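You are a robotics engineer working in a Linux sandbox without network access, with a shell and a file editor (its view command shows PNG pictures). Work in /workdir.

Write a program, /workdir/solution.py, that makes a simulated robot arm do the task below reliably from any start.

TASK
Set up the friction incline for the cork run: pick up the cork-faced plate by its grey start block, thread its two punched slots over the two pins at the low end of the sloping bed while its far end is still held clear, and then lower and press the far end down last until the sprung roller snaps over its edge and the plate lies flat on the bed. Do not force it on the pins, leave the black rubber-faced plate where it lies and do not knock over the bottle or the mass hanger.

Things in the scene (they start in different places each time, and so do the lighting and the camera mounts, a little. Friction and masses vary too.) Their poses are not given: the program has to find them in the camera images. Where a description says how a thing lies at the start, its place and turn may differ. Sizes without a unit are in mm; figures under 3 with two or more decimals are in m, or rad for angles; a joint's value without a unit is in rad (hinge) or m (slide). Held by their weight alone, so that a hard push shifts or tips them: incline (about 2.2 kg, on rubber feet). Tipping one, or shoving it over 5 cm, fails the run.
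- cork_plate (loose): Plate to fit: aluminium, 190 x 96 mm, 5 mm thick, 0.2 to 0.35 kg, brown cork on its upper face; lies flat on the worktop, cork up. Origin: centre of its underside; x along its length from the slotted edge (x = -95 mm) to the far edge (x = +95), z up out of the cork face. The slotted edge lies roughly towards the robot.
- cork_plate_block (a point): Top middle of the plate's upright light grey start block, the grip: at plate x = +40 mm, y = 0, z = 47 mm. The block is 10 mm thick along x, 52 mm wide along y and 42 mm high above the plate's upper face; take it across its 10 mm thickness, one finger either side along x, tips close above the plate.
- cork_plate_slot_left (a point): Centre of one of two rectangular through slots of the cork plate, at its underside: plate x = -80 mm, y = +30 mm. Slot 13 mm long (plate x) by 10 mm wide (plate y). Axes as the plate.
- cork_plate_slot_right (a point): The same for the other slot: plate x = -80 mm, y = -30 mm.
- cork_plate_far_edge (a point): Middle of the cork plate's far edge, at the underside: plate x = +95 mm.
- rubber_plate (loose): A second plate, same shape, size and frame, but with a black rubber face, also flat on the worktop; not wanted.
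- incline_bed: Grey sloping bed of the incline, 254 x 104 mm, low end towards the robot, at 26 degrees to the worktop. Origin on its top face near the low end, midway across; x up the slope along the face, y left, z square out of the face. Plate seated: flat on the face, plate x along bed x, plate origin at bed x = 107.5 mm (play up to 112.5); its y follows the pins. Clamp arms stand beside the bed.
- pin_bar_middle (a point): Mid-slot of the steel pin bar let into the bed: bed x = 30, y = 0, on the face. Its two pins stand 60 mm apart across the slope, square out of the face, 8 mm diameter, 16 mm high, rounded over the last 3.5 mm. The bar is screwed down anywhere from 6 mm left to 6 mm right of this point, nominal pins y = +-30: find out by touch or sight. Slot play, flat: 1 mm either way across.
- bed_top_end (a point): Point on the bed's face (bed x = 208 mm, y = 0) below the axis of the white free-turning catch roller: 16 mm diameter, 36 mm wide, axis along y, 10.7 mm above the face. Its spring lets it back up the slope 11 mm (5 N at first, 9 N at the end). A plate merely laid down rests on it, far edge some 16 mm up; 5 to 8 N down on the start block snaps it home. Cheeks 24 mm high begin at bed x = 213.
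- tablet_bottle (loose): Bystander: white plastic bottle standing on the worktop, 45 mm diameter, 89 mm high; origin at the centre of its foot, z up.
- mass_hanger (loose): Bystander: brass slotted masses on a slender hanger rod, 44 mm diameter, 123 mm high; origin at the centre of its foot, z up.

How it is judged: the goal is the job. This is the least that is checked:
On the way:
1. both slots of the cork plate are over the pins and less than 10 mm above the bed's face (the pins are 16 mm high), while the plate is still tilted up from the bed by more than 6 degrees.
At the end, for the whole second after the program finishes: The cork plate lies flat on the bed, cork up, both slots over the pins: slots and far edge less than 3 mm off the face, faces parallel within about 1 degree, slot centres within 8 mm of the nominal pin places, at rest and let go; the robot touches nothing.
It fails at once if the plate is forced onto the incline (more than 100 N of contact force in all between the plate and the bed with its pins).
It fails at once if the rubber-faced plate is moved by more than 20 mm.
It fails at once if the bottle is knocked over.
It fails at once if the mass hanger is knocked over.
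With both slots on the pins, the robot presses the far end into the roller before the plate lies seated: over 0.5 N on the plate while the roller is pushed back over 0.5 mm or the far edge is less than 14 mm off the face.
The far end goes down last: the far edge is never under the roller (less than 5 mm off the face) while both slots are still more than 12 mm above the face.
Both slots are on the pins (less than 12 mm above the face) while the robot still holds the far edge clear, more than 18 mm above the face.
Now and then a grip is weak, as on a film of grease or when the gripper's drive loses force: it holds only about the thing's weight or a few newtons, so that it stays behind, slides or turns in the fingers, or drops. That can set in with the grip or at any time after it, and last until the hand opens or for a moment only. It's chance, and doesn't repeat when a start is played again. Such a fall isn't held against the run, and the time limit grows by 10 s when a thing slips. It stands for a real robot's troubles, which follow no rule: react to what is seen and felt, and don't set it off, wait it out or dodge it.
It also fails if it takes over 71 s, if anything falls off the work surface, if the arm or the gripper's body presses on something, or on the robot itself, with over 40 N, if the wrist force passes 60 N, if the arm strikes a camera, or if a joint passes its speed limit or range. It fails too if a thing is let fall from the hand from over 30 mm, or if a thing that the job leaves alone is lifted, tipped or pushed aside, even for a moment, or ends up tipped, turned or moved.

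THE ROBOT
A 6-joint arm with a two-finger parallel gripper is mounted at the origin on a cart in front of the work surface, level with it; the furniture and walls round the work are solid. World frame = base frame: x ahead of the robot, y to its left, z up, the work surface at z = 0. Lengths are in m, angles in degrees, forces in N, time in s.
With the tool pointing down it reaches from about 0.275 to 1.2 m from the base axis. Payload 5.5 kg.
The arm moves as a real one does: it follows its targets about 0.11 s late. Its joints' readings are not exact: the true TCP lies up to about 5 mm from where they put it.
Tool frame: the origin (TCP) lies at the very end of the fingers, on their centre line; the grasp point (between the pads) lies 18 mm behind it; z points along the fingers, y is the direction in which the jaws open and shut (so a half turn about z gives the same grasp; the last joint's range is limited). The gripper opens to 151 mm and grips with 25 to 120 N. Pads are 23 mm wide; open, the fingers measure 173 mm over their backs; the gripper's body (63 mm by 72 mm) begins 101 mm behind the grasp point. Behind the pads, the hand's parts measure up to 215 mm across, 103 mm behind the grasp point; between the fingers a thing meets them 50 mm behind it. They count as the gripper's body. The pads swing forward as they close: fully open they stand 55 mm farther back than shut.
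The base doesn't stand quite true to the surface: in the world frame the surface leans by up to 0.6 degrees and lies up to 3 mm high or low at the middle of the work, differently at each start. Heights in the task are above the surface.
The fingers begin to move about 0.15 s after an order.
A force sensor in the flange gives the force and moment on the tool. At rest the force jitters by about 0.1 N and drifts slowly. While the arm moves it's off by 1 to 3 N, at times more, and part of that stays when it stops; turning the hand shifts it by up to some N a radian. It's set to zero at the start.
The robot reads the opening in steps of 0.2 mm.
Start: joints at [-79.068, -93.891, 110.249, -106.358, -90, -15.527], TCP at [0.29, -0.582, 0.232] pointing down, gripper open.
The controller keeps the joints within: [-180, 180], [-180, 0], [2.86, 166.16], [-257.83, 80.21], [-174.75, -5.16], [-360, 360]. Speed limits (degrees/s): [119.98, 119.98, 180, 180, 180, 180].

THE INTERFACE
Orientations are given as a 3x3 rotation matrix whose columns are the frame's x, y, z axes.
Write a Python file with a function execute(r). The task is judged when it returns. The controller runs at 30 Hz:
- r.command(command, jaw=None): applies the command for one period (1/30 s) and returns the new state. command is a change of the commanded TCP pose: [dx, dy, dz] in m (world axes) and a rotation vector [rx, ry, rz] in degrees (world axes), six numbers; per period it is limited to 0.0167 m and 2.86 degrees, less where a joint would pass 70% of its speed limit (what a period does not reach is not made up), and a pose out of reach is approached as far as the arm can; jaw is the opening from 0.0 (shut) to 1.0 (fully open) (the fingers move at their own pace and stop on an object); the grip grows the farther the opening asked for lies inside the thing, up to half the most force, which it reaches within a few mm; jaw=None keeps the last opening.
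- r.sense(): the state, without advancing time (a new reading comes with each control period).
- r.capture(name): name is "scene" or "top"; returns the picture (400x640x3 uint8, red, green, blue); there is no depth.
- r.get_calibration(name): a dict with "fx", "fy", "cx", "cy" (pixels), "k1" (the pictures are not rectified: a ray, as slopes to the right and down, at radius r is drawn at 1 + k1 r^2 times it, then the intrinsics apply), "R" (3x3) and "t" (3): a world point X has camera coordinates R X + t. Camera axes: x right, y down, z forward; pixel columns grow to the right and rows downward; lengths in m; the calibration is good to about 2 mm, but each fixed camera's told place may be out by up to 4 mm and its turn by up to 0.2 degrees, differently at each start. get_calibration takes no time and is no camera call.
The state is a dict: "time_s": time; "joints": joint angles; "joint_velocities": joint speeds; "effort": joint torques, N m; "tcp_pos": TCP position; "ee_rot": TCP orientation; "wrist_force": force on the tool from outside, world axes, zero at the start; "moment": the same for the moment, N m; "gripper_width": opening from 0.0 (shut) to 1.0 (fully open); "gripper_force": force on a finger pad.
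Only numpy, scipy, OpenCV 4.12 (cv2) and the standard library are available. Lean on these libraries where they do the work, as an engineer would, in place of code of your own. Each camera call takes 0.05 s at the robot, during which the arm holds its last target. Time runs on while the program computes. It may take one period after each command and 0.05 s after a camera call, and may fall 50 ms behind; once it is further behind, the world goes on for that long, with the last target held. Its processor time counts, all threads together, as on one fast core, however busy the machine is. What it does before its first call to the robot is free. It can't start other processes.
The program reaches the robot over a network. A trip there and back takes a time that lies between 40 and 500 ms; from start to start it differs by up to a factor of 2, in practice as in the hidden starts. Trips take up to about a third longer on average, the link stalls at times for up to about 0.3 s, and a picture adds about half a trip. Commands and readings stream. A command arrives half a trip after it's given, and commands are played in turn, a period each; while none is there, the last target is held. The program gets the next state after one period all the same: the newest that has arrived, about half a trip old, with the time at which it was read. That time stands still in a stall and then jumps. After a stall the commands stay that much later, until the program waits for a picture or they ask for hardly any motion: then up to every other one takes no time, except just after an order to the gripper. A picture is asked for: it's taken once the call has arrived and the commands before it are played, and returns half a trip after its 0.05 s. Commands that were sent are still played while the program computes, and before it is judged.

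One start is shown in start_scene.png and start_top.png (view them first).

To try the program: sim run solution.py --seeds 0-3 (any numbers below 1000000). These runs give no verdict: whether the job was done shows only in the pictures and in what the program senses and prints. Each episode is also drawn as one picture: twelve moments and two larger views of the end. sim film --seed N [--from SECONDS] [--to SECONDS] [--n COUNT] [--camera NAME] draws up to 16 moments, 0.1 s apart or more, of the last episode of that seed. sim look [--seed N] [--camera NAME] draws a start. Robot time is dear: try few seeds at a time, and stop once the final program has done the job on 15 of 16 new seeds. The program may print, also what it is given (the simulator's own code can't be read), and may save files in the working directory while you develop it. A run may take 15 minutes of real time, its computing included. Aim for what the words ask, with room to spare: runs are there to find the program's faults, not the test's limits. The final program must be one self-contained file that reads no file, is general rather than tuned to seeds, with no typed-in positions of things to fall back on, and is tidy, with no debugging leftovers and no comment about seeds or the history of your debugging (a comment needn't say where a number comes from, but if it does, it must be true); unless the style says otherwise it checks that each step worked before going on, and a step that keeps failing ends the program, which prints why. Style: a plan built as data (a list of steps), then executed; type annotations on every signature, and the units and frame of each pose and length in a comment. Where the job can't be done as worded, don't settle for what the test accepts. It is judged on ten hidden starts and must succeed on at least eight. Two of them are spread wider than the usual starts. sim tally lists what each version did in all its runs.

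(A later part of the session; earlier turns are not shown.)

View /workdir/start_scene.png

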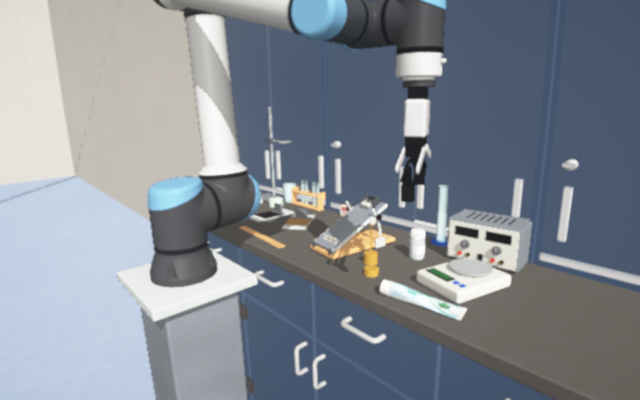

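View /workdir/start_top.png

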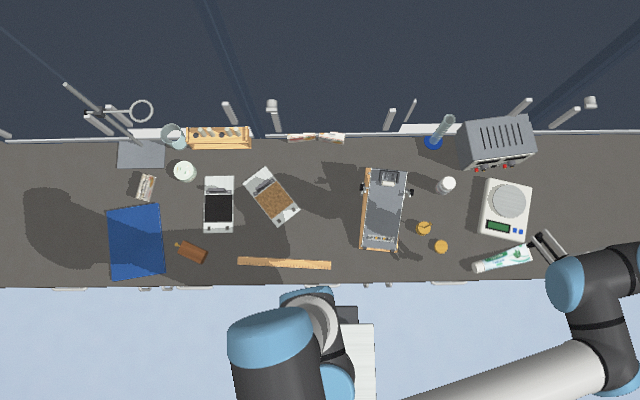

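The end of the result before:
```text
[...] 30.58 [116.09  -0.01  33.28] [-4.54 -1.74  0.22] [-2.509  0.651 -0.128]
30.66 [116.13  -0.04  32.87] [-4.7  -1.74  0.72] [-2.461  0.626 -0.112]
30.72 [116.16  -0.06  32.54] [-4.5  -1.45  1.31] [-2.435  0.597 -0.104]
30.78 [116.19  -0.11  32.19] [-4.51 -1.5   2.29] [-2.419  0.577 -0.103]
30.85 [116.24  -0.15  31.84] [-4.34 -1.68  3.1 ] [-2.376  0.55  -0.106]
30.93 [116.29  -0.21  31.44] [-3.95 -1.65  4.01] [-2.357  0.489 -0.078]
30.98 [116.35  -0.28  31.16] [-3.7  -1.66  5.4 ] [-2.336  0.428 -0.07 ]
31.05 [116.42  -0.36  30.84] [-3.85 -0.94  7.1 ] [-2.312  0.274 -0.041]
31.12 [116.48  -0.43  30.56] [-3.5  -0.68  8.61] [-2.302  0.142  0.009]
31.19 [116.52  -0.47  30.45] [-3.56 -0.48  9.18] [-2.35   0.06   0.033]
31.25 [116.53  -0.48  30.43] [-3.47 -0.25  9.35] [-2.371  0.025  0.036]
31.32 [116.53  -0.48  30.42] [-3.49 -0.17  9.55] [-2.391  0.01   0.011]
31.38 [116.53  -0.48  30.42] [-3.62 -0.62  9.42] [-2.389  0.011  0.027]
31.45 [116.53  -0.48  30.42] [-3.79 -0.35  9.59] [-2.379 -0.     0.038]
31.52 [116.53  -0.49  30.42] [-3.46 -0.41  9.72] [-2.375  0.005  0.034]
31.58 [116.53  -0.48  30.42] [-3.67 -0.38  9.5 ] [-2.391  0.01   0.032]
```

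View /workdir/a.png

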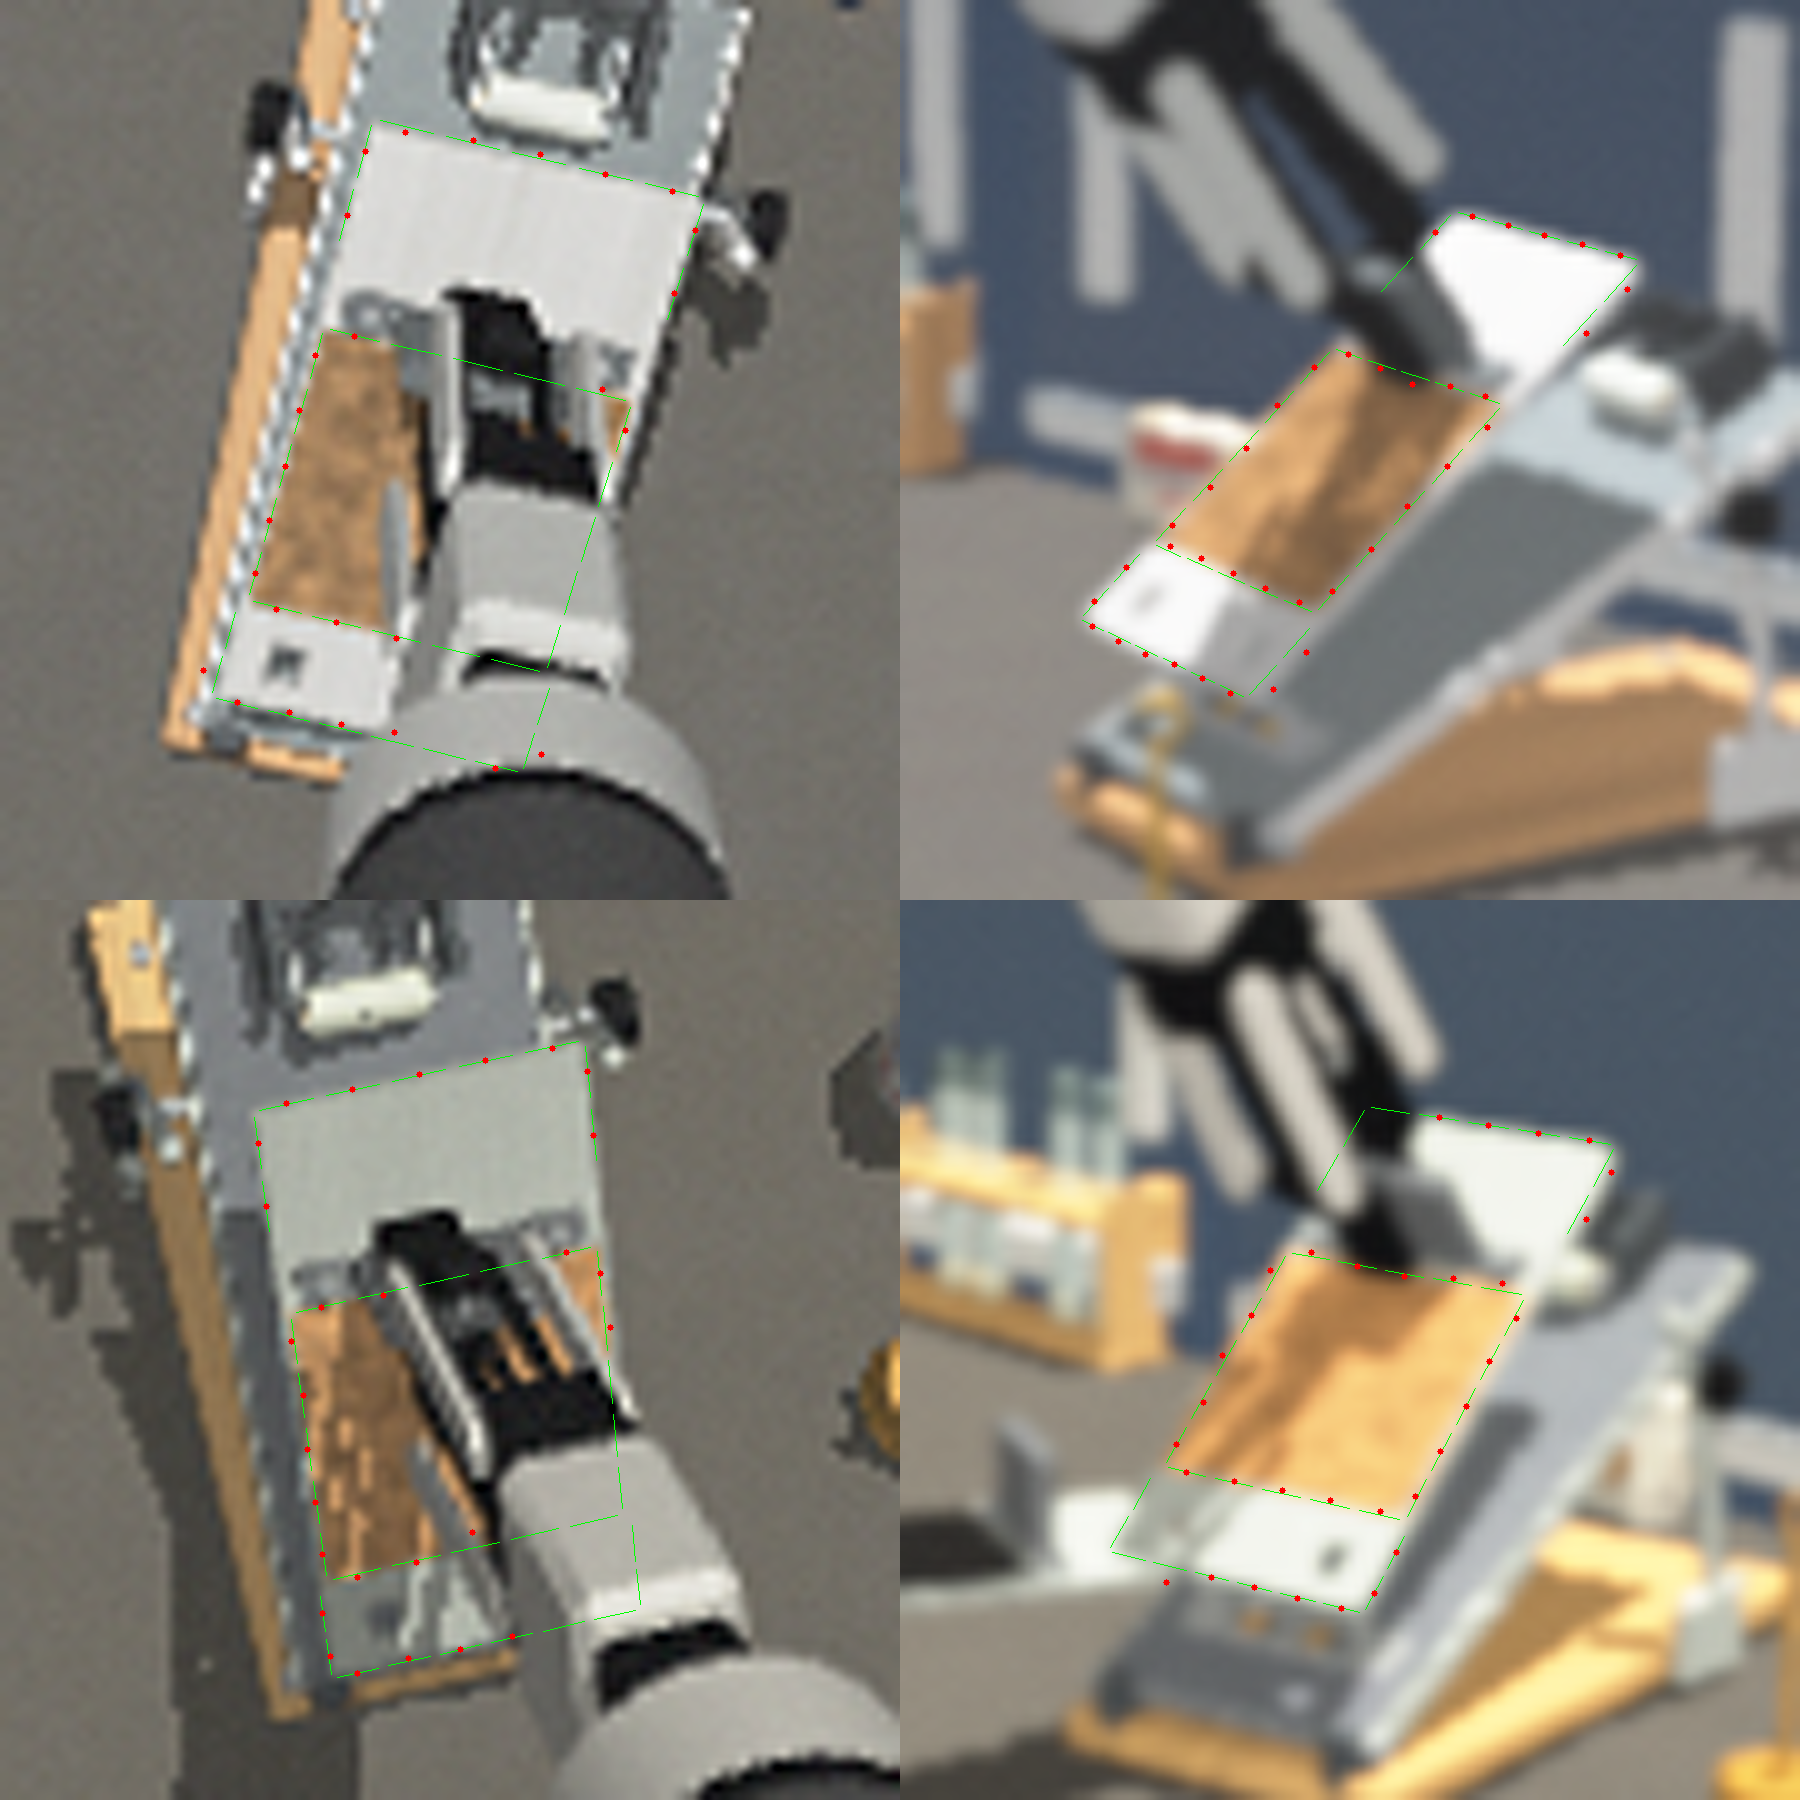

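```bash
cd /workdir; cat > solution.py <<'E'
"""Fit the cork-faced plate on the friction incline: slots over the pins first, far end under the roller last.

The cameras find the plate and the pin bar. Over the bed the held plate is looked at again and touched
down once, so that the errors of the cameras, the joints and the worktop drop out. The job is the list
PLAN. When a step fails, RECOVERY puts the plate down and clears the view, and the plan starts over.

Units: m, degrees, N, s, and pixels in pictures, unless a comment says mm. Frames:
  world  the robot's base: x ahead, y left, z up, the worktop at z = 0
  tool   origin (TCP) at the finger tips, z along the fingers, y along the jaws' travel
  plate  origin at the middle of its underside, x towards the far edge, z out of the cork
  pins   origin on the bed's face midway between the pins, x up the slope, z out of the face
"""
from __future__ import annotations

from collections import Counter
from dataclasses import dataclass
from itertools import permutations
from typing import Any, Callable, Sequence

import cv2
import numpy as np
from scipy import ndimage, special
from scipy.optimize import least_squares
from scipy.spatial.transform import Rotation

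Array = np.ndarray
MM = 1e-3
X, Y, Z = np.eye(3)

# Plate frame, m.
PLATE_TOP = 5 * MM
CORK_MIDDLE = np.array([-15, 0, 5]) * MM
SLOTS = np.array([-80, 0, 0]) * MM  # midway between the two slots
SLOTTED_EDGE = np.array([-95, 0, 0]) * MM
GRIP_POINT = np.array([40, 0, 7]) * MM  # the TCP while the start block is held

# The incline.
SLOPE = 26.0  # degrees to the worktop
BAR_HEIGHT = 50.5 * MM  # the pin bar above the worktop, m

# The robot.
PERIOD = 1 / 30  # s
JAW_STROKE = 151 * MM  # m
JAW_CLEAR = 40 * MM  # opening that clears the start block, m
TIP_SWING = 3.5 * MM  # the tips' advance along tool z as they shut from JAW_CLEAR, m
FIRM_GRIP = 30.0  # least pad force of a sound grip, N
BUMP = 25.0  # change of wrist force that stops a free move, N
# The hand as balls on the tool's axis: distance behind the TCP and radius, m.
HAND_BALLS = np.array([[15, 18], [45, 24], [80, 30], [120, 36], [160, 38], [200, 38], [240, 42],
                       [280, 52], [340, 60], [400, 65]]) * MM

# The way on to the pins. Heights are those of the slotted edge along pins z, m.
TRAVEL_HEIGHT = 0.22  # world z of the TCP that clears everything on the way, m
TILT = 10.0  # of the plate to the bed while it is threaded, degrees
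RESTING_TILT = 6.5  # just clear of the roller, degrees
BESIDE_PINS = 27 * MM  # pins x of the slots when the slotted edge is up the slope from the pins, m
HOVER_HEIGHT = 45 * MM
OVER_PINS_HEIGHT = 19 * MM
THREADED_HEIGHT = 0.7 * MM
# Places tried in turn for the slots, pins x and y, m.
THREADING_TRIES = np.array([[0.5, 0], [0.5, 3], [0.5, -3], [4, 0], [-3, 0]]) * MM

MAX_FAILURES = 3  # of any one step


class StepFailed(Exception):
    """A step's check did not hold; the message says why."""


def require(condition: bool, reason: str) -> None:
    if not condition:
        raise StepFailed(reason)


# ---------------------------------------------------------------------------------------------- geometry

@dataclass(frozen=True)
class Pose:
    """A frame in its parent: its axes as the columns of rot, its origin pos in m."""
    rot: Array
    pos: Array

    def __matmul__(self, child: Pose) -> Pose:
        return Pose(self.rot @ child.rot, self.apply(child.pos))

    def apply(self, points: Array) -> Array:
        """Points of this frame in the parent frame, m."""
        return points @ self.rot.T + self.pos

    def inverse(self) -> Pose:
        return Pose(self.rot.T, -self.pos @ self.rot)

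    def shifted(self, shift: Array) -> Pose:
        """Moved by a shift in the parent's axes, m."""
        return Pose(self.rot, self.pos + shift)

    def changed(self, change: Array) -> Pose:
        """Moved by a shift (m) and a rotation vector (degrees), both in the parent's axes."""
        return Pose(Rotation.from_rotvec(change[3:], degrees=True).as_matrix() @ self.rot, self.pos + change[:3])

    def change_to(self, other: Pose) -> Array:
        """The change that takes this pose to the other."""
        return np.r_[other.pos - self.pos, Rotation.from_matrix(other.rot @ self.rot.T).as_rotvec(degrees=True)]

    @property
    def normal(self) -> Array:
        """The z axis in the parent frame."""
        return self.rot[:, 2]


Path = Callable[[float], Pose]  # the TCP in the world frame, for a progress from 0 to 1
LEVEL = Pose(np.eye(3), np.zeros(3))  # the worktop in the world frame


def turn(axis: Array, degrees: float) -> Array:
    return Rotation.from_rotvec(axis * degrees, degrees=True).as_matrix()


def angle_between(a: Array, b: Array) -> float:
    """Degrees between two unit vectors."""
    return float(np.degrees(np.arccos(np.clip(a @ b, -1, 1))))


def pivoted(rot: Array, point: Array, place: Array) -> Pose:
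    """The pose with these axes that has its own point at the parent's place, m."""
    return Pose(rot, place - rot @ point)


def straight(start: Pose, end: Pose) -> Path:
    change = start.change_to(end)
    return lambda progress: start.changed(progress * change)


def patch(xs: Sequence[float], ys: Sequence[float], z: float) -> Array:
    """A grid of points in m, from coordinates in mm."""
    return np.array([(x, y, z) for x in xs for y in ys]) * MM


# ------------------------------------------------------------------------------------------------ vision

class View:
    """One picture with its camera's calibration."""

    def __init__(self, picture: Array, calibration: dict[str, Any]) -> None:
        self.rgb = picture.astype(np.float32)
        red, green, blue = cv2.split(self.rgb)
        self.pale = np.minimum(np.minimum(red, green), blue)  # high on bare metal
        self.warm = red - blue  # high on cork and brass
        self.tint = self.warm / (red + green + blue + 30)  # the same, whatever the shade
        self.to_camera = Pose(np.array(calibration["R"]), np.array(calibration["t"]))  # world in camera frame
        self.eye = self.to_camera.inverse().pos  # world, m
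        self.focal = np.array([calibration["fx"], calibration["fy"]])
        self.centre = np.array([calibration["cx"], calibration["cy"]])
        self.k1 = calibration["k1"]

    def project(self, points: Array) -> Array:
        """Pixels (column, row) of world points, m."""
        local = self.to_camera.apply(points)
        slopes = local[..., :2] / local[..., 2:]
        return slopes * (1 + self.k1 * (slopes**2).sum(-1, keepdims=True)) * self.focal + self.centre

    def on_plane(self, pixels: Array, plane: Pose) -> Array:
        """World points (m) where the pixels' rays meet the xy plane of a frame in the world."""
        drawn = slopes = (pixels - self.centre) / self.focal
        for _ in range(4):
            slopes = drawn / (1 + self.k1 * (slopes**2).sum(-1, keepdims=True))
        rays = np.concatenate([slopes, np.ones_like(slopes[..., :1])], -1) @ self.to_camera.rot
        return self.eye + rays * ((plane.pos - self.eye) @ plane.normal / (rays @ plane.normal))[..., None]

    def behind_hand(self, points: Array, tcp: Pose) -> Array:
        """Which world points (m) the hand hides, with the TCP at this world pose."""
        rays = (points - self.eye) / np.linalg.norm(points - self.eye, axis=1, keepdims=True)
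        balls = tcp.pos - HAND_BALLS[:, :1] * tcp.normal - self.eye
        return (np.linalg.norm(np.cross(rays[:, None], balls), axis=2) < HAND_BALLS[:, 1]).any(axis=1)

    def under(self, image: Array, poses: Sequence[Pose], points: Array) -> Array:
        """An image's values at an object's points (its frame, m): a row for each of its world poses."""
        return sample(image, self.project(np.array([pose.apply(points) for pose in poses])))


def sample(image: Array, pixels: Array) -> Array:
    return cv2.remap(image, pixels.astype(np.float32), None, cv2.INTER_LINEAR, borderMode=cv2.BORDER_REPLICATE)


@dataclass(frozen=True)
class Edge:
    """A short straight piece of an object's outline, its bright side on the left seen from above."""
    ends: Array  # object frame, m
    image: str  # the View's image in which it stands out
    wall: float  # height of the side face below it, m
    ridge: bool  # a bright line rather than a step


def outline(corners: Sequence[tuple[float, float]], z: float, image: str,
            wall: float = 0.0, ridge: bool = False) -> list[Edge]:
    """A polyline cut into edges; corners, z and wall in the object's frame, mm."""
    points = np.array([(x, y, z) for x, y in corners]) * MM
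    edges = []
    for a, b in zip(points, points[1:]):
        cuts = np.linspace(a, b, round(np.linalg.norm(b - a) / (18 * MM)) + 1)
        edges += [Edge(np.array([0.9 * p + 0.1 * q, 0.1 * p + 0.9 * q]), image, wall * MM, ridge)
                  for p, q in zip(cuts, cuts[1:])]
    return edges


# Plate frame, mm: the cork patch and the two bare ends, as they appear in the pictures.
PLATE_EDGES = (outline([(-61, -46), (30.5, -46), (30.5, 46), (-61, 46), (-61, -46)], 5.5, "warm")
               + outline([(-64, 48.5), (-95.5, 48.5), (-95.5, -48.5), (-64, -48.5)], 5, "pale", wall=5)
               + outline([(52, -48.5), (95.5, -48.5), (95.5, 48.5), (52, 48.5)], 5, "pale", wall=5))
# From the middle of the bar's two screws in the bed's axes, mm: the bright rims along the bed's sides.
BED_EDGES = [edge for y in (-53.5, 53.5) for start, end in ((-30, 130), (155, 215))
             for edge in outline([(start, y), (end, y)], 0, "pale", ridge=True)]


@dataclass(frozen=True)
class Trace:
    """Edges located in one view."""
    points: Array  # their middles, object frame, m
    pixels: Array  # where they were seen
    across: Array  # unit vectors square to them in the picture
    sought: int  # how many were looked for


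def trace(view: View, edges: Sequence[Edge], pose: Pose, offset: Array, reach: float, tcp: Pose | None) -> Trace:
    """Locate edges within reach (pixels) of where the object's world pose and a pixel offset put them."""
    ends = np.array([edge.ends for edge in edges])
    outward = np.cross(ends[:, 1] - ends[:, 0], Z)
    wall_in_sight = ((pose.inverse().apply(view.eye) - ends[:, 0]) * outward).sum(axis=1) > 0
    ends[..., 2] -= (wall_in_sight * [edge.wall for edge in edges])[:, None]
    middles = ends.mean(axis=1)
    in_sight = np.ones(len(edges), bool) if tcp is None else ~view.behind_hand(pose.apply(middles), tcp)

    first, last = view.project(pose.apply(ends)).transpose(1, 0, 2) + offset
    across = (last - first)[:, ::-1] * [1, -1] / np.linalg.norm(last - first, axis=1, keepdims=True)
    step = 0.25  # pixels
    distances = np.arange(-reach - 3, reach + 3 + step, step)
    found = np.full(len(edges), np.nan)
    for i in np.flatnonzero(in_sight):
        strip = np.linspace(first[i], last[i], 7)[:, None] + distances[:, None] * across[i]
        profile = sample(getattr(view, edges[i].image), strip).mean(axis=0)
        order, sign = (2, -1) if edges[i].ridge else (1, 1)
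        response = sign * ndimage.gaussian_filter1d(profile, 0.6 / step, order=order) / step**order
        k = np.argmax(np.where(abs(distances) <= reach, response, -np.inf))
        before, peak, after = response[k - 1:k + 2]
        if peak > max(before, after, 6):
            found[i] = distances[k] + step / 2 * (before - after) / (before - 2 * peak + after)
    seen = np.isfinite(found)
    pixels = (first + last) / 2 + found[:, None] * across
    return Trace(middles[seen], pixels[seen], across[seen], int(in_sight.sum()))


@dataclass(frozen=True)
class Fit:
    pose: Pose  # the object in the world frame
    match: float  # share of the sought edges that lie where the pose puts them


def fit_edges(views: Sequence[View], edges: Sequence[Edge], guess: Pose, spread: Sequence[float],
              reaches: Sequence[float], tcp: Pose | None = None) -> Fit:
    """Refine an object's world pose on its edges, searching ever closer (reaches, pixels).

    spread is how far the guess may be out along (mm) and about (degrees) the object's own axes.
    Each view after the first may be off by a pixel or two against the first.
    """
    scale = np.array(spread) * [MM, MM, MM, 1, 1, 1]

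    def unpack(unknowns: Array) -> tuple[Pose, Array]:
        return guess @ LEVEL.changed(unknowns[:6] * scale), np.r_[0, 0, 1.5 * unknowns[6:]].reshape(-1, 2)

    def misses(unknowns: Array, traces: Sequence[Trace]) -> Array:
        pose, offsets = unpack(unknowns)
        return np.concatenate([((view.project(pose.apply(t.points)) + offset - t.pixels) * t.across).sum(axis=1)
                               for view, offset, t in zip(views, offsets, traces)])

    def residuals(unknowns: Array, traces: Sequence[Trace], reach: float) -> Array:
        miss = misses(unknowns, traces) / (0.2 * reach)
        return np.r_[np.sign(miss) * np.sqrt(np.log1p(miss**2)), unknowns]

    unknowns = np.zeros(4 + 2 * len(views))
    for reach in reaches:
        pose, offsets = unpack(unknowns)
        traces = [trace(view, edges, pose, offset, reach, tcp) for view, offset in zip(views, offsets)]
        unknowns = least_squares(residuals, unknowns, args=(traces, reach), xtol=1e-2, ftol=1e-3, max_nfev=15).x
    matched = np.sum(abs(misses(unknowns, traces)) < 0.6)
    return Fit(unpack(unknowns)[0], matched / max(1, sum(t.sought for t in traces)))


def spot_plate(top: View, plane: Pose) -> Pose:
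    """Rough world pose of the cork plate, taken to lie on the xy plane of a frame in the world."""
    # Plate frame, mm.
    across = np.linspace(-42, 42, 7)
    cork = patch(np.linspace(-56, 26, 7), across, 5)
    metal = patch([-91, -68, 66, 78, 91], across, 5)
    around = np.r_[patch([-101, 101], across, 5), patch([-88, -72, 66, 88], [-54, 54], 5)]

    disc = cv2.getStructuringElement(cv2.MORPH_ELLIPSE, (15, 15))
    blobs = [cv2.morphologyEx((top.tint > least).astype(np.uint8), cv2.MORPH_OPEN, disc) for least in (0.09, 0.14)]
    centres = np.concatenate([cv2.connectedComponentsWithStats(blob)[3][1:] for blob in blobs])
    require(len(centres) > 0, "no cork in sight")
    headings = [plane.rot @ turn(Z, yaw) for yaw in range(0, 360, 4)]
    poses = [pivoted(rot, CORK_MIDDLE, place)
             for place in top.on_plane(centres, plane.shifted(PLATE_TOP * plane.normal)) for rot in headings]
    tint, brightness = np.clip(top.tint, 0, 0.15), np.log(top.pale + 10)
    corky = top.under(tint, poses, cork).mean(axis=1) - top.under(tint, poses, metal).mean(axis=1)
    shiny = top.under(brightness, poses, metal).mean(axis=1) - top.under(brightness, poses, around).mean(axis=1)
    return poses[np.argmax(corky * np.maximum(shiny, 0))]


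def spot_bed(top: View) -> Pose:
    """Rough world pose of the bed, origin between the bar's brass screws: two dots with the roller above them."""
    yellow = cv2.GaussianBlur(top.rgb[..., :2].mean(axis=2) - top.rgb[..., 2], None, 0.6)
    dots = yellow - cv2.dilate(yellow, np.pad(np.zeros((5, 5), np.uint8), 1, constant_values=1))
    pixels = np.argwhere((dots == ndimage.maximum_filter(dots, 5)) & (dots > 12))[:, ::-1]
    poses = []
    for left, right in permutations(top.on_plane(pixels, LEVEL.shifted(BAR_HEIGHT * Z)), 2):
        gap = left - right  # world, m
        if abs(np.linalg.norm(gap) - 25 * MM) < 5 * MM and gap[1] > 0:
            yaws = np.degrees(np.arctan2(-gap[0], gap[1])) + np.arange(-16, 17)
            poses += [Pose(turn(Z, yaw) @ turn(Y, -SLOPE), (left + right) / 2) for yaw in yaws]
    require(len(poses) > 0, "the pin bar's screws are not in sight")
    # In the frame sought, mm.
    roller = patch([175, 181], [-13, -6, 0, 6, 13], 17)
    cheeks = np.r_[patch([192, 202, 212], [-26, 26], 20), patch([213], [-20, -10, 0, 10, 20], 20)]
    contrast = top.under(top.pale, poses, roller).mean(axis=1) / (top.under(top.pale, poses, cheeks).mean(axis=1) + 1)
    return poses[np.argmax(contrast)]


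def fit_pin_bar(top: View, bed: Pose) -> Pose:
    """The pins frame in the world, by matching a painted model of the sliding bar to the picture."""
    corners = top.project(bed.apply(patch([-20, 20], [-55, 55], 0))).astype(int)
    (left, upper), (right, lower) = corners.min(axis=0), corners.max(axis=0) + 1
    pixels = np.mgrid[left:right, upper:lower].reshape(2, -1).T
    # From here on: the bed's axes from between the screws, mm.
    x, y, _ = bed.inverse().apply(top.on_plane(pixels, bed)).T / MM
    near = (abs(x) < 15) & (abs(y) < 48.5)
    x, y, colours = x[near], y[near], top.rgb[pixels[near, 1], pixels[near, 0]]

    def blurred(depth: Array) -> Array:
        return special.ndtr(depth / 1.1)

    def box(u: Array, v: Array, half_u: float, half_v: float) -> Array:
        return (blurred(half_u - u) - blurred(-half_u - u)) * (blurred(half_v - v) - blurred(-half_v - v))

    def misfit(place: Array, weight: Array) -> Array:
        """Colour errors for the bar's x, the screws' y and the bar's y."""
        u, screw_v, bar_v = x - place[0], y - place[1], y - place[2]
        screws = blurred(3.7 - np.hypot(u, abs(screw_v) - 12.5))
        grooves = box(u, abs(bar_v) - 12.5, 2.3, 9.75) * (1 - screws)
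        layers = np.stack([np.ones_like(u), box(u, bar_v, 10, 42), grooves, screws], axis=1) * weight[:, None]
        target = colours * weight[:, None]
        return (layers @ np.linalg.lstsq(layers, target, rcond=None)[0] - target).ravel()

    place = min((np.array([0.0, 0.0, slide]) for slide in range(-8, 9)),
                key=lambda trial: abs(misfit(trial, np.ones_like(x))).sum())
    for _ in range(2):
        off_pins = 1 - 0.85 * blurred(7 - np.hypot((x - place[0] + 2) / 1.3, abs(y - place[2]) - 30))
        place = least_squares(misfit, place, args=(off_pins,), loss="soft_l1", f_scale=8, xtol=1e-3).x
    require(abs(place[2] - place[1]) < 9, "the pin bar is not where its screws allow")
    return bed.shifted(bed.rot @ [place[0], place[2], 0] * MM)


# ------------------------------------------------------------------------------------------------ motion

class Arm:
    """The robot, driven by poses of the TCP in the world frame as its joints report it."""

    def __init__(self, robot: Any) -> None:
        self.robot = robot
        self.state = robot.sense()
        self.fresh = True  # the state is newer than the one before it
        self.goal = self.pose  # the commanded TCP
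        self.holding = False
        self.rest_force = self.force  # world, N
        self.sag = np.zeros(3)  # the TCP's offset from the goal at rest, world, m

    @property
    def pose(self) -> Pose:
        return Pose(np.array(self.state["ee_rot"]), np.array(self.state["tcp_pos"]))

    @property
    def force(self) -> Array:
        return np.array(self.state["wrist_force"])

    @property
    def opening(self) -> float:
        """Between the pads, m."""
        return self.state["gripper_width"] * JAW_STROKE

    def look(self, camera: str) -> View:
        return View(self.robot.capture(camera), self.robot.get_calibration(camera))

    def send(self, goal: Pose, opening: float | None = None) -> None:
        """Command one period; opening in m."""
        before = self.state["time_s"]
        self.state = self.robot.command(self.goal.change_to(goal), None if opening is None else opening / JAW_STROKE)
        self.fresh = self.state["time_s"] > before
        self.goal = goal
        if self.holding and self.opening < 4 * MM:
            self.holding = False
            raise StepFailed("the plate slipped out of the fingers")

    def wait(self, done: Callable[[], bool], seconds: float, readings: int, opening: float | None = None) -> bool:
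        """Stand still until done() holds for so many new readings in a row; False if the time runs out."""
        streak = 0
        for _ in range(round(seconds / PERIOD)):
            self.send(self.goal, opening)
            streak = streak + self.fresh if done() else 0
            if streak >= readings:
                return True
        return False

    def tare(self) -> None:
        """Take the present force and sag as those of the hand touching nothing."""
        forces = []
        for _ in range(4):
            self.send(self.goal)
            forces.append(self.force)
        self.rest_force = np.mean(forces, axis=0)
        self.sag = self.pose.pos - self.goal.pos

    def glide(self, waypoints: Sequence[Pose], speed: float = 0.35, opening: float | None = None) -> None:
        """Move freely past the waypoints, corners rounded, and come to rest at the last; speed in m/s."""
        start, start_force = self.goal, self.force
        changes = np.array([start.change_to(pose) for pose in (start, *waypoints)])
        legs = np.linalg.norm(np.diff(changes, axis=0).reshape(-1, 2, 3), axis=2)  # m and degrees
        times = np.r_[0, np.cumsum(np.maximum((legs / [speed, 45.0]).max(axis=1), PERIOD))]
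        blend = 0.06  # s
        ticks = np.arange(-3 * blend, times[-1] + 3 * blend, PERIOD)
        track = np.stack([np.interp(ticks, times, column) for column in changes.T], axis=1)
        for change in ndimage.gaussian_filter1d(track, blend / PERIOD, axis=0, mode="nearest"):
            self.send(start.changed(change), opening)
            require(np.linalg.norm(self.force - start_force) < BUMP + self.was_pressing(start_force),
                    "the hand ran into something")
        self.send(waypoints[-1])
        if not self.wait(lambda: np.linalg.norm(self.pose.pos - self.goal.pos) < 1.2 * MM, 1.5, 3):
            self.goal = self.pose
            raise StepFailed("the arm did not get where it was sent")

    def was_pressing(self, force: Array) -> float:
        """How much of a wrist force came from contact, N."""
        return float(np.linalg.norm(force - self.rest_force))

    def feel(self, path: Path, seconds: float, normal: Array, limit: float, lead: float,
             yielding: bool = False) -> bool:
        """Follow a path until pushed along the world normal by limit (N); True if that stopped it.

        The goal never runs more than lead (m) ahead of the reported TCP, which bounds the force however
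        late the readings are. If yielding, the hand gives way to forces square to the normal.
        """
        progress, overtime, give = 0.0, 0.0, np.zeros(3)
        for _ in range(round((3 * seconds + 2) / PERIOD)):
            push = self.force - self.rest_force
            if push @ normal > limit:
                return True
            if yielding and self.fresh:
                side = push - (push @ normal) * normal
                give += side * max(0.0, 1 - 1.5 / (np.linalg.norm(side) + 1e-9)) * 0.4 * MM * PERIOD
            lag = np.linalg.norm(self.goal.pos + self.sag - self.pose.pos)
            if progress == 1:
                overtime += PERIOD * self.fresh
                if lag < 0.3 * MM or overtime > 0.3:
                    return False
            elif lag < lead:
                progress = min(1.0, progress + PERIOD / seconds)
            self.send(path(progress).shifted(give))
        raise StepFailed("the hand is held up")


# ------------------------------------------------------------------------------------------------- steps

@dataclass
class Job:
    """What the steps know and hand on."""
    arm: Arm
    pins: Pose | None = None  # the pins frame in the world, as the top camera has it
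    felt: Pose | None = None  # the same as the arm's readings have it
    plate: Pose | None = None  # the lying plate in the world, as the top camera has it
    grip: Pose | None = None  # the TCP in the plate frame
    put_down: Pose | None = None  # world TCP at which the held plate can be let go
    moved: bool = False  # the plate may no longer lie flat on the worktop

    def tcp_for(self, x: float, y: float, height: float, tilt: float = TILT) -> Pose:
        """World TCP for the slots at pins x, y and the slotted edge at a height (m), tilted by degrees."""
        edge = np.array([x + SLOTTED_EDGE[0] - SLOTS[0], y, height])
        return self.felt @ pivoted(turn(Y, -tilt), SLOTTED_EDGE, edge) @ self.grip

    def held_plate(self) -> Pose:
        """The held plate in the pins frame, by the arm's readings."""
        return self.felt.inverse() @ self.arm.pose @ self.grip.inverse()

    def hinging(self, degrees: float, slide: float = 0.0) -> Path:
        """From here, raise the far end by degrees about the slotted edge and slide along pins x, m."""
        plate = self.arm.goal @ self.grip.inverse()
        return lambda progress: (plate @ pivoted(turn(Y, -degrees * progress), SLOTTED_EDGE, SLOTTED_EDGE)
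                                 @ self.grip).shifted(progress * slide * self.pins.rot[:, 0])

    def plate_on_bed(self) -> bool:
        """Whether the lying plate is on the incline's bed."""
        x, y, _ = self.pins.inverse().apply(self.plate.pos)
        return 0 < x < 0.2 and abs(y) < 0.05 and angle_between(self.plate.normal, self.pins.normal) < 15

    def check_grip(self) -> None:
        require(self.arm.state["gripper_force"] > FIRM_GRIP and self.arm.opening < 12 * MM, "the grip is not firm")


def at_travel_height(pose: Pose) -> Pose:
    """The world pose raised to the travel height, unless it is higher."""
    return pose.shifted(max(0.0, TRAVEL_HEIGHT - pose.pos[2]) * Z)


def locate_pins(job: Job) -> None:
    """Find the bed and its pin bar, once: later the plate may cover them."""
    if job.pins is None:
        top = job.arm.look("top")
        bed = fit_edges([top], BED_EDGES, spot_bed(top), (0.1, 3, 0.1, 0.01, 0.01, 3), (2.5, 1.5, 1))
        require(bed.match > 0.5, "the bed's outline does not match")
        upright = turn(Z, np.degrees(np.arctan2(-bed.pose.rot[0, 1], bed.pose.rot[1, 1]))) @ turn(Y, -SLOPE)
        job.pins = fit_pin_bar(top, Pose(upright, bed.pose.pos))


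def locate_plate(job: Job) -> None:
    """Find the cork plate: flat on the worktop or, once it has been moved, also leaning or on the bed."""
    top = job.arm.look("top")
    views = [top, job.arm.look("scene")] if job.moved else [top]
    flat = spot_plate(top, LEVEL)
    best = fit_edges(views, PLATE_EDGES, flat, (10, 10, 0.01, 0.01, 0.01, 5), (5, 2.5, 1.5))
    if job.moved:
        on_bed = spot_plate(top, job.pins @ pivoted(turn(Y, -RESTING_TILT), SLOTS, np.zeros(3)))
        sight = (top.eye - flat.pos) / np.linalg.norm(top.eye - flat.pos)
        leaning = [pivoted(turn(axis, lean) @ flat.rot, CORK_MIDDLE, flat.apply(CORK_MIDDLE) + 20 * MM * sight)
                   for axis in flat.rot.T[:2] for lean in (-15, 15)]
        fits = [fit_edges(views, PLATE_EDGES, guess, (10, 10, 15, 10, 10, 6), (6, 4, 2.5, 1.5))
                for guess in ([on_bed] if best.match > 0.8 else [on_bed, flat, *leaning])]
        best = max([Fit(best.pose, best.match + 0.1), *fits], key=lambda fit: fit.match)
    require(best.match > 0.55, "the cork plate is not to be seen")
    job.plate = best.pose


def straddle_block(job: Job) -> None:
    """Bring a finger down either side of the start block, until the shut tips will be just above the plate."""
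    arm, up = job.arm, job.plate.normal
    grips = [Pose(np.column_stack([side * Y, side * X, -Z]), GRIP_POINT) for side in (-1, 1)]
    job.grip = min(grips, key=lambda grip: np.linalg.norm(arm.goal.change_to(job.plate @ grip)[3:]))
    grasp = job.plate @ job.grip
    arm.glide([at_travel_height(grasp.shifted(0.07 * up)), grasp.shifted(0.06 * up), grasp.shifted(7 * MM * up)],
              speed=0.45, opening=JAW_CLEAR)
    arm.tare()
    if job.plate_on_bed():  # it may rest on the roller, which a touch would trip
        touched = arm.feel(straight(arm.goal, grasp.shifted(3 * MM * up)), 0.8, up, 2.0, 1.0 * MM)
    else:
        touched = arm.feel(straight(arm.goal, grasp.shifted(-18 * MM * up)), 3.0, up, 3.0, 1.5 * MM)
        require(touched, "the finger tips did not reach the plate")
    if touched:
        above = arm.pose.shifted((TIP_SWING + GRIP_POINT[2] - PLATE_TOP) * up)
        arm.send(Pose(grasp.rot, above.pos))
        require(arm.wait(lambda: abs((arm.pose.pos - above.pos) @ up) < 0.5 * MM, 1.0, 1), "the hand is caught")


def grip_block(job: Job) -> None:
    arm = job.arm
    job.moved = True
    arm.wait(lambda: arm.state["gripper_force"] > FIRM_GRIP, 1.5, 3, opening=0.0)
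    require(arm.opening > 4 * MM, "the fingers shut on nothing")
    job.check_grip()
    arm.holding, job.put_down, job.felt = True, arm.goal, job.pins


def carry_to_bed(job: Job) -> None:
    """Lift the plate and bring it, tilted, over the bed just up the slope from the pins."""
    arm, hover = job.arm, job.tcp_for(BESIDE_PINS, 0, HOVER_HEIGHT)
    if job.plate_on_bed():
        up = job.pins.normal
        raise_by = max(0.0, TILT - angle_between(job.plate.normal, up))
        stuck = (arm.feel(job.hinging(raise_by), 1.0, -up, BUMP, 5 * MM, yielding=True)
                 or arm.feel(straight(arm.goal, arm.goal.shifted(20 * MM * up)), 0.8, -up, BUMP, 6 * MM, yielding=True))
        require(not stuck, "the plate is caught on the incline")
        arm.glide([arm.goal.shifted(25 * MM * up), hover], speed=0.15)
    else:
        nearly_level = Pose(job.tcp_for(0, 0, 0, tilt=10 - SLOPE).rot, hover.pos)
        arm.glide([at_travel_height(arm.goal), at_travel_height(nearly_level), hover])
    job.put_down = job.tcp_for(BESIDE_PINS, 0, -8 * MM, RESTING_TILT + 1.5)


def inspect_grip(job: Job) -> None:
    """See with both cameras how the plate hangs in the hand, and take out the cameras' offset to the arm."""
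    arm = job.arm
    views = [arm.look("top"), arm.look("scene")]
    expected = job.pins @ job.held_plate()
    fits = [fit_edges(views, PLATE_EDGES, expected.shifted(-slid * expected.normal), (8, 8, 8, 6, 4, 3),
                      (5, 2.5, 1.5), arm.pose) for slid in (0, 14 * MM, 28 * MM)]
    best = max(fits, key=lambda fit: fit.match)
    require(best.match > 0.5, "the held plate is not to be seen")
    error = expected.change_to(best.pose)
    if np.linalg.norm(error[3:]) > 4.5 or abs(error[:3] @ expected.normal) > 14 * MM:
        job.grip = best.pose.inverse() @ arm.pose
        job.put_down = job.tcp_for(BESIDE_PINS, 0, -8 * MM, RESTING_TILT + 1.5)
        raise StepFailed("the plate has shifted in the fingers")
    job.check_grip()
    job.felt = job.felt.shifted(-error[:3])
    job.put_down = job.put_down.shifted(-error[:3])


def touch_bed(job: Job) -> None:
    """Touch the slotted edge down beside the pins, to learn where the bed's face is."""
    arm, up = job.arm, job.pins.normal
    arm.glide([job.tcp_for(BESIDE_PINS, 0, 14 * MM)], speed=0.1)
    arm.tare()
    touched = arm.feel(straight(arm.goal, job.tcp_for(BESIDE_PINS, 0, -16 * MM)), 2.5, up, 2.5, 2.5 * MM)
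    require(touched, "the plate did not meet the bed")
    job.check_grip()
    bent = 1.0 * MM  # what the grip has given by then
    job.felt = job.felt.shifted((job.held_plate().apply(SLOTTED_EDGE)[2] + bent) * up)


def line_up(job: Job) -> None:
    """Hold the slots over the pins and correct their place in the bed's plane by the top camera."""
    arm = job.arm
    arm.glide([job.tcp_for(BESIDE_PINS, 0, OVER_PINS_HEIGHT + 4 * MM), job.tcp_for(0, 0, OVER_PINS_HEIGHT + 2 * MM)],
              speed=0.08)
    top = arm.look("top")
    expected = job.pins @ job.held_plate()
    fit = fit_edges([top], PLATE_EDGES, expected, (5, 5, 0.01, 0.01, 0.01, 0.7), (3, 1.5, 1), arm.pose)
    error = fit.pose.apply(SLOTS) - expected.apply(SLOTS)  # world, m
    require(fit.match > 0.5 and np.linalg.norm(error) < 10 * MM, "the plate is not where the hand should hold it")
    job.check_grip()
    job.felt = job.felt.shifted(-error)


def thread_slots(job: Job) -> None:
    """Lower the slots over the pins, far end high, giving way sideways and backing off if they land on top."""
    arm, up = job.arm, job.pins.normal
    for x, y in THREADING_TRIES:
        arm.glide([job.tcp_for(x, y, OVER_PINS_HEIGHT)], speed=0.05)
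        arm.tare()
        arm.feel(straight(arm.goal, job.tcp_for(x, y, THREADED_HEIGHT)), 1.8, up, 5.0, 2.5 * MM, yielding=True)
        if job.held_plate().apply(SLOTTED_EDGE)[2] < 3.5 * MM:
            job.put_down = job.hinging(RESTING_TILT - TILT)(1.0)
            return
        arm.glide([arm.goal.shifted((OVER_PINS_HEIGHT - job.held_plate().apply(SLOTTED_EDGE)[2] + 2 * MM) * up)],
                  speed=0.05)
        job.check_grip()
    raise StepFailed("the slots do not go over the pins")


def lower_far_end(job: Job) -> None:
    """Hinge the plate down to just above the roller, drawing it down the slope until it hangs on the pins."""
    blocked = job.arm.feel(job.hinging(RESTING_TILT - TILT, -2.5 * MM), 0.8, job.pins.normal, 15.0, 3 * MM,
                           yielding=True)
    require(not blocked, "the plate binds on the pins")


def press_home(job: Job) -> None:
    """Press the far end past the roller, then on until the bed is felt."""
    arm, up = job.arm, job.pins.normal
    job.put_down = None
    blocked = arm.feel(job.hinging(2.0 - RESTING_TILT), 1.3, up, 30.0, 3.5 * MM, yielding=True)
    require(not blocked, "the roller does not give way")
    require(arm.feel(job.hinging(-5.0), 2.2, up, 8.0, 1.5 * MM, yielding=True), "the plate did not meet the bed")


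def set_down(job: Job) -> None:
    """If the plate is still held in the air, lower it on to what is under it."""
    arm = job.arm
    if arm.holding and job.put_down is not None:
        up = -job.put_down.normal
        height = np.clip((arm.goal.pos - job.put_down.pos) @ up, 0, 0.05)  # m
        if height > 25 * MM:
            arm.glide([job.put_down.shifted(height * up)], speed=0.1)
            arm.tare()
        arm.feel(straight(arm.goal, job.put_down), 0.5 + height / 0.025, up, 5.0, 4 * MM)


def let_go(job: Job) -> None:
    arm = job.arm
    arm.holding = False
    require(arm.wait(lambda: arm.opening > JAW_CLEAR - 3 * MM, 1.5, 1, opening=JAW_CLEAR), "the hand does not open")


def stand_clear(job: Job) -> None:
    """Draw the fingers back and wait high to the right of the incline, out of both cameras' way."""
    arm = job.arm
    if job.grip is not None:
        back = arm.goal.shifted(-0.06 * arm.goal.normal)
        upright = job.pins.rot @ turn(Y, SLOPE) @ job.grip.rot
        aside = Pose(upright, job.pins.pos + [0.04, -0.2, TRAVEL_HEIGHT])  # world, m
        arm.glide([back, at_travel_height(back), aside])


def confirm_seated(job: Job) -> None:
    """See that the plate lies flat on the bed with its slots at the pins."""
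    views = [job.arm.look("top"), job.arm.look("scene")]
    guesses = [job.pins @ pivoted(turn(Y, -tilt), SLOTS, -2.5 * MM * X) for tilt in (0.0, 5.0)]
    best = max((fit_edges(views, PLATE_EDGES, guess, (4, 4, 2, 1.5, 4, 2), (4, 2.5, 1.5)) for guess in guesses),
               key=lambda fit: fit.match)
    plate = job.pins.inverse() @ best.pose
    require(best.match > 0.5 and np.linalg.norm(plate.apply(SLOTS)[:2]) < 8 * MM, "the slots are not on the pins")
    require(angle_between(plate.rot[:, 0], Z) > 90 - 2.5, "the far end is still up")


# -------------------------------------------------------------------------------------------------- plan

@dataclass(frozen=True)
class Step:
    name: str
    run: Callable[[Job], None]  # raises StepFailed unless it worked


PLAN = [
    Step("locate the pins", locate_pins),
    Step("locate the cork plate", locate_plate),
    Step("straddle the start block", straddle_block),
    Step("grip the start block", grip_block),
    Step("carry the plate to the bed", carry_to_bed),
    Step("inspect the grip", inspect_grip),
    Step("touch the bed", touch_bed),
    Step("line the slots up", line_up),
    Step("thread the slots", thread_slots),
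    Step("lower the far end", lower_far_end),
    Step("press the far end home", press_home),
    Step("let go", let_go),
    Step("stand clear", stand_clear),
    Step("confirm the plate is seated", confirm_seated),
]
RECOVERY = [
    Step("set the plate down", set_down),
    Step("open the hand", let_go),
    Step("clear the view", stand_clear),
]


def execute(r: Any) -> None:
    cv2.setNumThreads(1)
    job = Job(Arm(r))
    failures: Counter[str] = Counter()
    pending = list(PLAN)
    while pending:
        step = pending.pop(0)
        try:
            step.run(job)
        except StepFailed as failure:
            failures[step.name] += 1
            print(f"{job.arm.state['time_s']:.1f} s: could not {step.name}: {failure}")
            if failures[step.name] >= MAX_FAILURES:
                print(f"Giving up: '{step.name}' failed {MAX_FAILURES} times.")
                return
            pending = RECOVERY + PLAN
    print(f"{job.arm.state['time_s']:.1f} s: the cork plate is seated.")
E
cat > hook.py <<'E'

# ---- development wrapper
import pickle, time as _t
np.set_printoptions(suppress=True,linewidth=200,precision=2)
_LOG=[];_PICS=[];_CUR=['']; _JOB=[None]
class _R:
    def __init__(s,r): s.r=r
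    def sense(s): return s.r.sense()
    def get_calibration(s,n): return s.r.get_calibration(n)
    def capture(s,n):
        im=s.r.capture(n); j=_JOB[0]; _PICS.append((_CUR[0],n,im,s.r.sense(),{k:(getattr(j,k).rot,getattr(j,k).pos) for k in('pins','felt','grip','plate') if getattr(j,k) is not None})); return im
    def command(s,c,jaw=None):
        jaw=_inject(_JOB[0],jaw)
        st=s.r.command(c,jaw); _LOG.append(dict(st,step=_CUR[0],gp=_JOB[0].arm.goal.pos+c[:3])); return st
def _inject(j,jaw): return jaw
_fe=fit_edges; _F=[]
def fit_edges(v,e,g,*a,**k):
    f=_fe(v,e,g,*a,**k); d=g.inverse()@f.pose; c=LEVEL.change_to(d)
    _F.append(f"[{f.match:.2f} {c[:3]*1e3} {c[3:]}]"); return f
def _wrap(st):
    def run(j):
        _JOB[0]=j;_CUR[0]=st.name;n=len(_LOG);t=_t.process_time(); _F.clear()
        try: st.run(j)
        finally:
            a=j.arm; x=''
            if len(_LOG)>n:
                F=np.array([l['wrist_force'] for l in _LOG[n:]])-a.rest_force; x=f"pk {np.linalg.norm(F,axis=1).max():.0f}"
                if j.pins is not None: x+=f" F{F[-1]@j.pins.rot}"
            if a.holding:
                h=j.held_plate(); x+=f" edge{(h.apply(SLOTTED_EDGE)+[.015,0,0])*1e3} tilt {90-angle_between(h.rot[:,0],Z):.1f} felt{(j.felt.pos-j.pins.pos)@j.pins.rot*1e3} g{a.state['gripper_force']:.0f}"
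            print(f"{a.state['time_s']:5.1f} {st.name[:16]:16} {x} {' '.join(_F)}")
    return Step(st.name,run)
PLAN=[_wrap(s) for s in PLAN];RECOVERY=[_wrap(s) for s in RECOVERY]
_ex=execute
def execute(r):
    c={n:r.get_calibration(n) for n in('top','scene')}; n=int(c['top']['t'][1]*1e6); print('id',n)
    try: _ex(_R(r))
    finally: pickle.dump((_LOG,_PICS,c),open(f'd/run{n}.pk','wb'))
E
cat solution.py hook.py > dev.py; sim run dev.py --seeds 2-3
```

```text
seed 2: ran (22.82 s, 0.16 s of it while the program computed)
  peaks (forces smoothed over 0.04 s; joint_speed as a share of its limit): {'wrist_N': 37.87, 'joint_speed': 0.51}
  printed:
    id 516965
      0.0 locate the pins   [1.00 [-0.    0.15  0.  ] [-0.    0.    1.37]]
      0.0 locate the cork   [1.00 [ 0.39  0.23 -0.  ] [-0.    0.   -1.16]]
      5.0 straddle the sta pk 21 F[-0.59  0.13 -0.15] 
      5.5 grip the start b pk 5 F[1.19 0.32 5.02] edge[-127.92  397.8    17.9 ] tilt -24.6 felt[0. 0. 0.] g61 
      8.5 carry the plate  pk 7 F[-2.14 -0.3  -1.69] edge[25.99  0.27 45.18] tilt 9.8 felt[0. 0. 0.] g60 
      8.5 inspect the grip  edge[27.01  0.81 40.8 ] tilt 9.8 felt[-1.02 -0.54  4.38] g60 [0.93 [ 1.44  0.68 -0.9 ] [ 2.01 -0.46  0.04]] [0.93 [0.27 0.54 9.51] [ 1.86 -0.45 -0.02]] [0.88 [-1.    0.23 18.73] [ 1.   -0.87 -0.02]]
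     11.4 touch the bed    pk 3 F[ 0.65 -0.05  3.13] edge[26.86  0.04 -1.  ] tilt 10.0 felt[-1.02 -0.54  0.86] g60 
     12.6 line the slots u pk 9 F[ 0.04  0.11 -0.44] edge[-0.06  0.56 20.86] tilt 10.0 felt[-1.16 -0.94  0.83] g60 [0.90 [ 0.14  0.12 -0.  ] [-0.  -0.  -0.2]]
     15.3 thread the slots pk 1 F[-0.19  0.4   0.32] edge[0.12 0.14 0.74] tilt 10.0 felt[-1.16 -0.94  0.83] g60 
     16.3 lower the far en pk 1 F[0.45 0.12 0.09] edge[-2.21  0.08  0.6 ] tilt 6.6 felt[-1.16 -0.94  0.83] g60 
     18.9 press the far en pk 10 F[-2.98  1.44  9.09] edge[-3.52  0.15  0.59] tilt -0.1 felt[-1.16 -0.94  0.83] g62 
     19.6 let go           pk 37 F[1.   0.18 1.79] 
     21.1 stand clear      pk 5 F[ 1.37 -0.11  0.94] 
     21.1 confirm the plat  [0.79 [-0.27  0.03 -1.16] [ 2.17 -0.31  0.33]] [0.78 [ 1.4   0.26 -2.45] [2.27 4.53 0.16]]
    21.1 s: the cork plate is seated.
seed 3: ran (22.66 s, 0.2 s of it while the program computed)
  peaks (forces smoothed over 0.04 s; joint_speed as a share of its limit): {'wrist_N': 25.71, 'joint_speed': 0.44}
  printed:
    id 514708
      0.0 locate the pins   [0.92 [-0.   -0.16 -0.  ] [ 0.    0.   -0.98]]
      0.0 locate the cork   [1.00 [ 0.58  0.5  -0.  ] [-0.    0.   -0.01]]
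      5.2 straddle the sta pk 20 F[-0.01 -0.11  0.28] 
      5.7 grip the start b pk 40 F[2.44 0.25 6.83] edge[-36.97 247.61 -29.53] tilt -25.2 felt[0. 0. 0.] g61 
      8.2 carry the plate  pk 7 F[-1.63 -0.18 -1.57] edge[25.99  0.52 45.46] tilt 9.7 felt[0. 0. 0.] g60 
      8.2 inspect the grip  edge[26.92  0.17 40.81] tilt 9.7 felt[-0.93  0.35  4.65] g60 [0.93 [ 0.14 -0.35 -4.74] [ 0.37 -1.    0.02]] [0.93 [-0.8  -0.74  6.88] [ 0.31 -0.94  0.  ]] [0.93 [-1.71 -1.12 18.53] [ 0.35 -0.89 -0.02]]
     11.4 touch the bed    pk 3 F[0.69 0.42 2.77] edge[26.8   0.09 -1.  ] tilt 10.0 felt[-0.93  0.35 -0.29] g60 
     12.5 line the slots u pk 8 F[ 0.07  0.37 -0.14] edge[ 0.55 -0.16 20.94] tilt 10.0 felt[-1.52  0.75 -0.4 ] g60 [0.88 [ 0.59 -0.14 -0.  ] [-0.   -0.    0.18]]
     15.4 thread the slots pk 1 F[ 0.02 -0.02 -0.05] edge[0.16 0.23 0.72] tilt 10.0 felt[-1.52  0.75 -0.4 ] g60 
     16.4 lower the far en pk 1 F[ 0.03 -0.33  0.27] edge[-2.18  0.15  0.6 ] tilt 6.6 felt[-1.52  0.75 -0.4 ] g60 
     19.0 press the far en pk 13 F[-2.4   2.09 13.05] edge[-2.54  0.03  0.7 ] tilt -0.1 felt[-1.52  0.75 -0.4 ] g62 
     19.4 let go           pk 30 F[ 1.14 -0.29  2.26] 
     20.9 stand clear      pk 5 F[ 1.66 -0.06  1.23] 
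     20.9 confirm the plat  [0.74 [ 0.22  0.16 -1.08] [-0.42  0.68 -0.46]] [0.74 [ 1.93  1.07 -2.37] [-0.21  5.45 -0.39]]
    20.9 s: the cork plate is seated.
seed 2 drawn, picture: /workdir/pics/film_18_2.png
seed 3 drawn, picture: /workdir/pics/film_18_3.png
2 run
```

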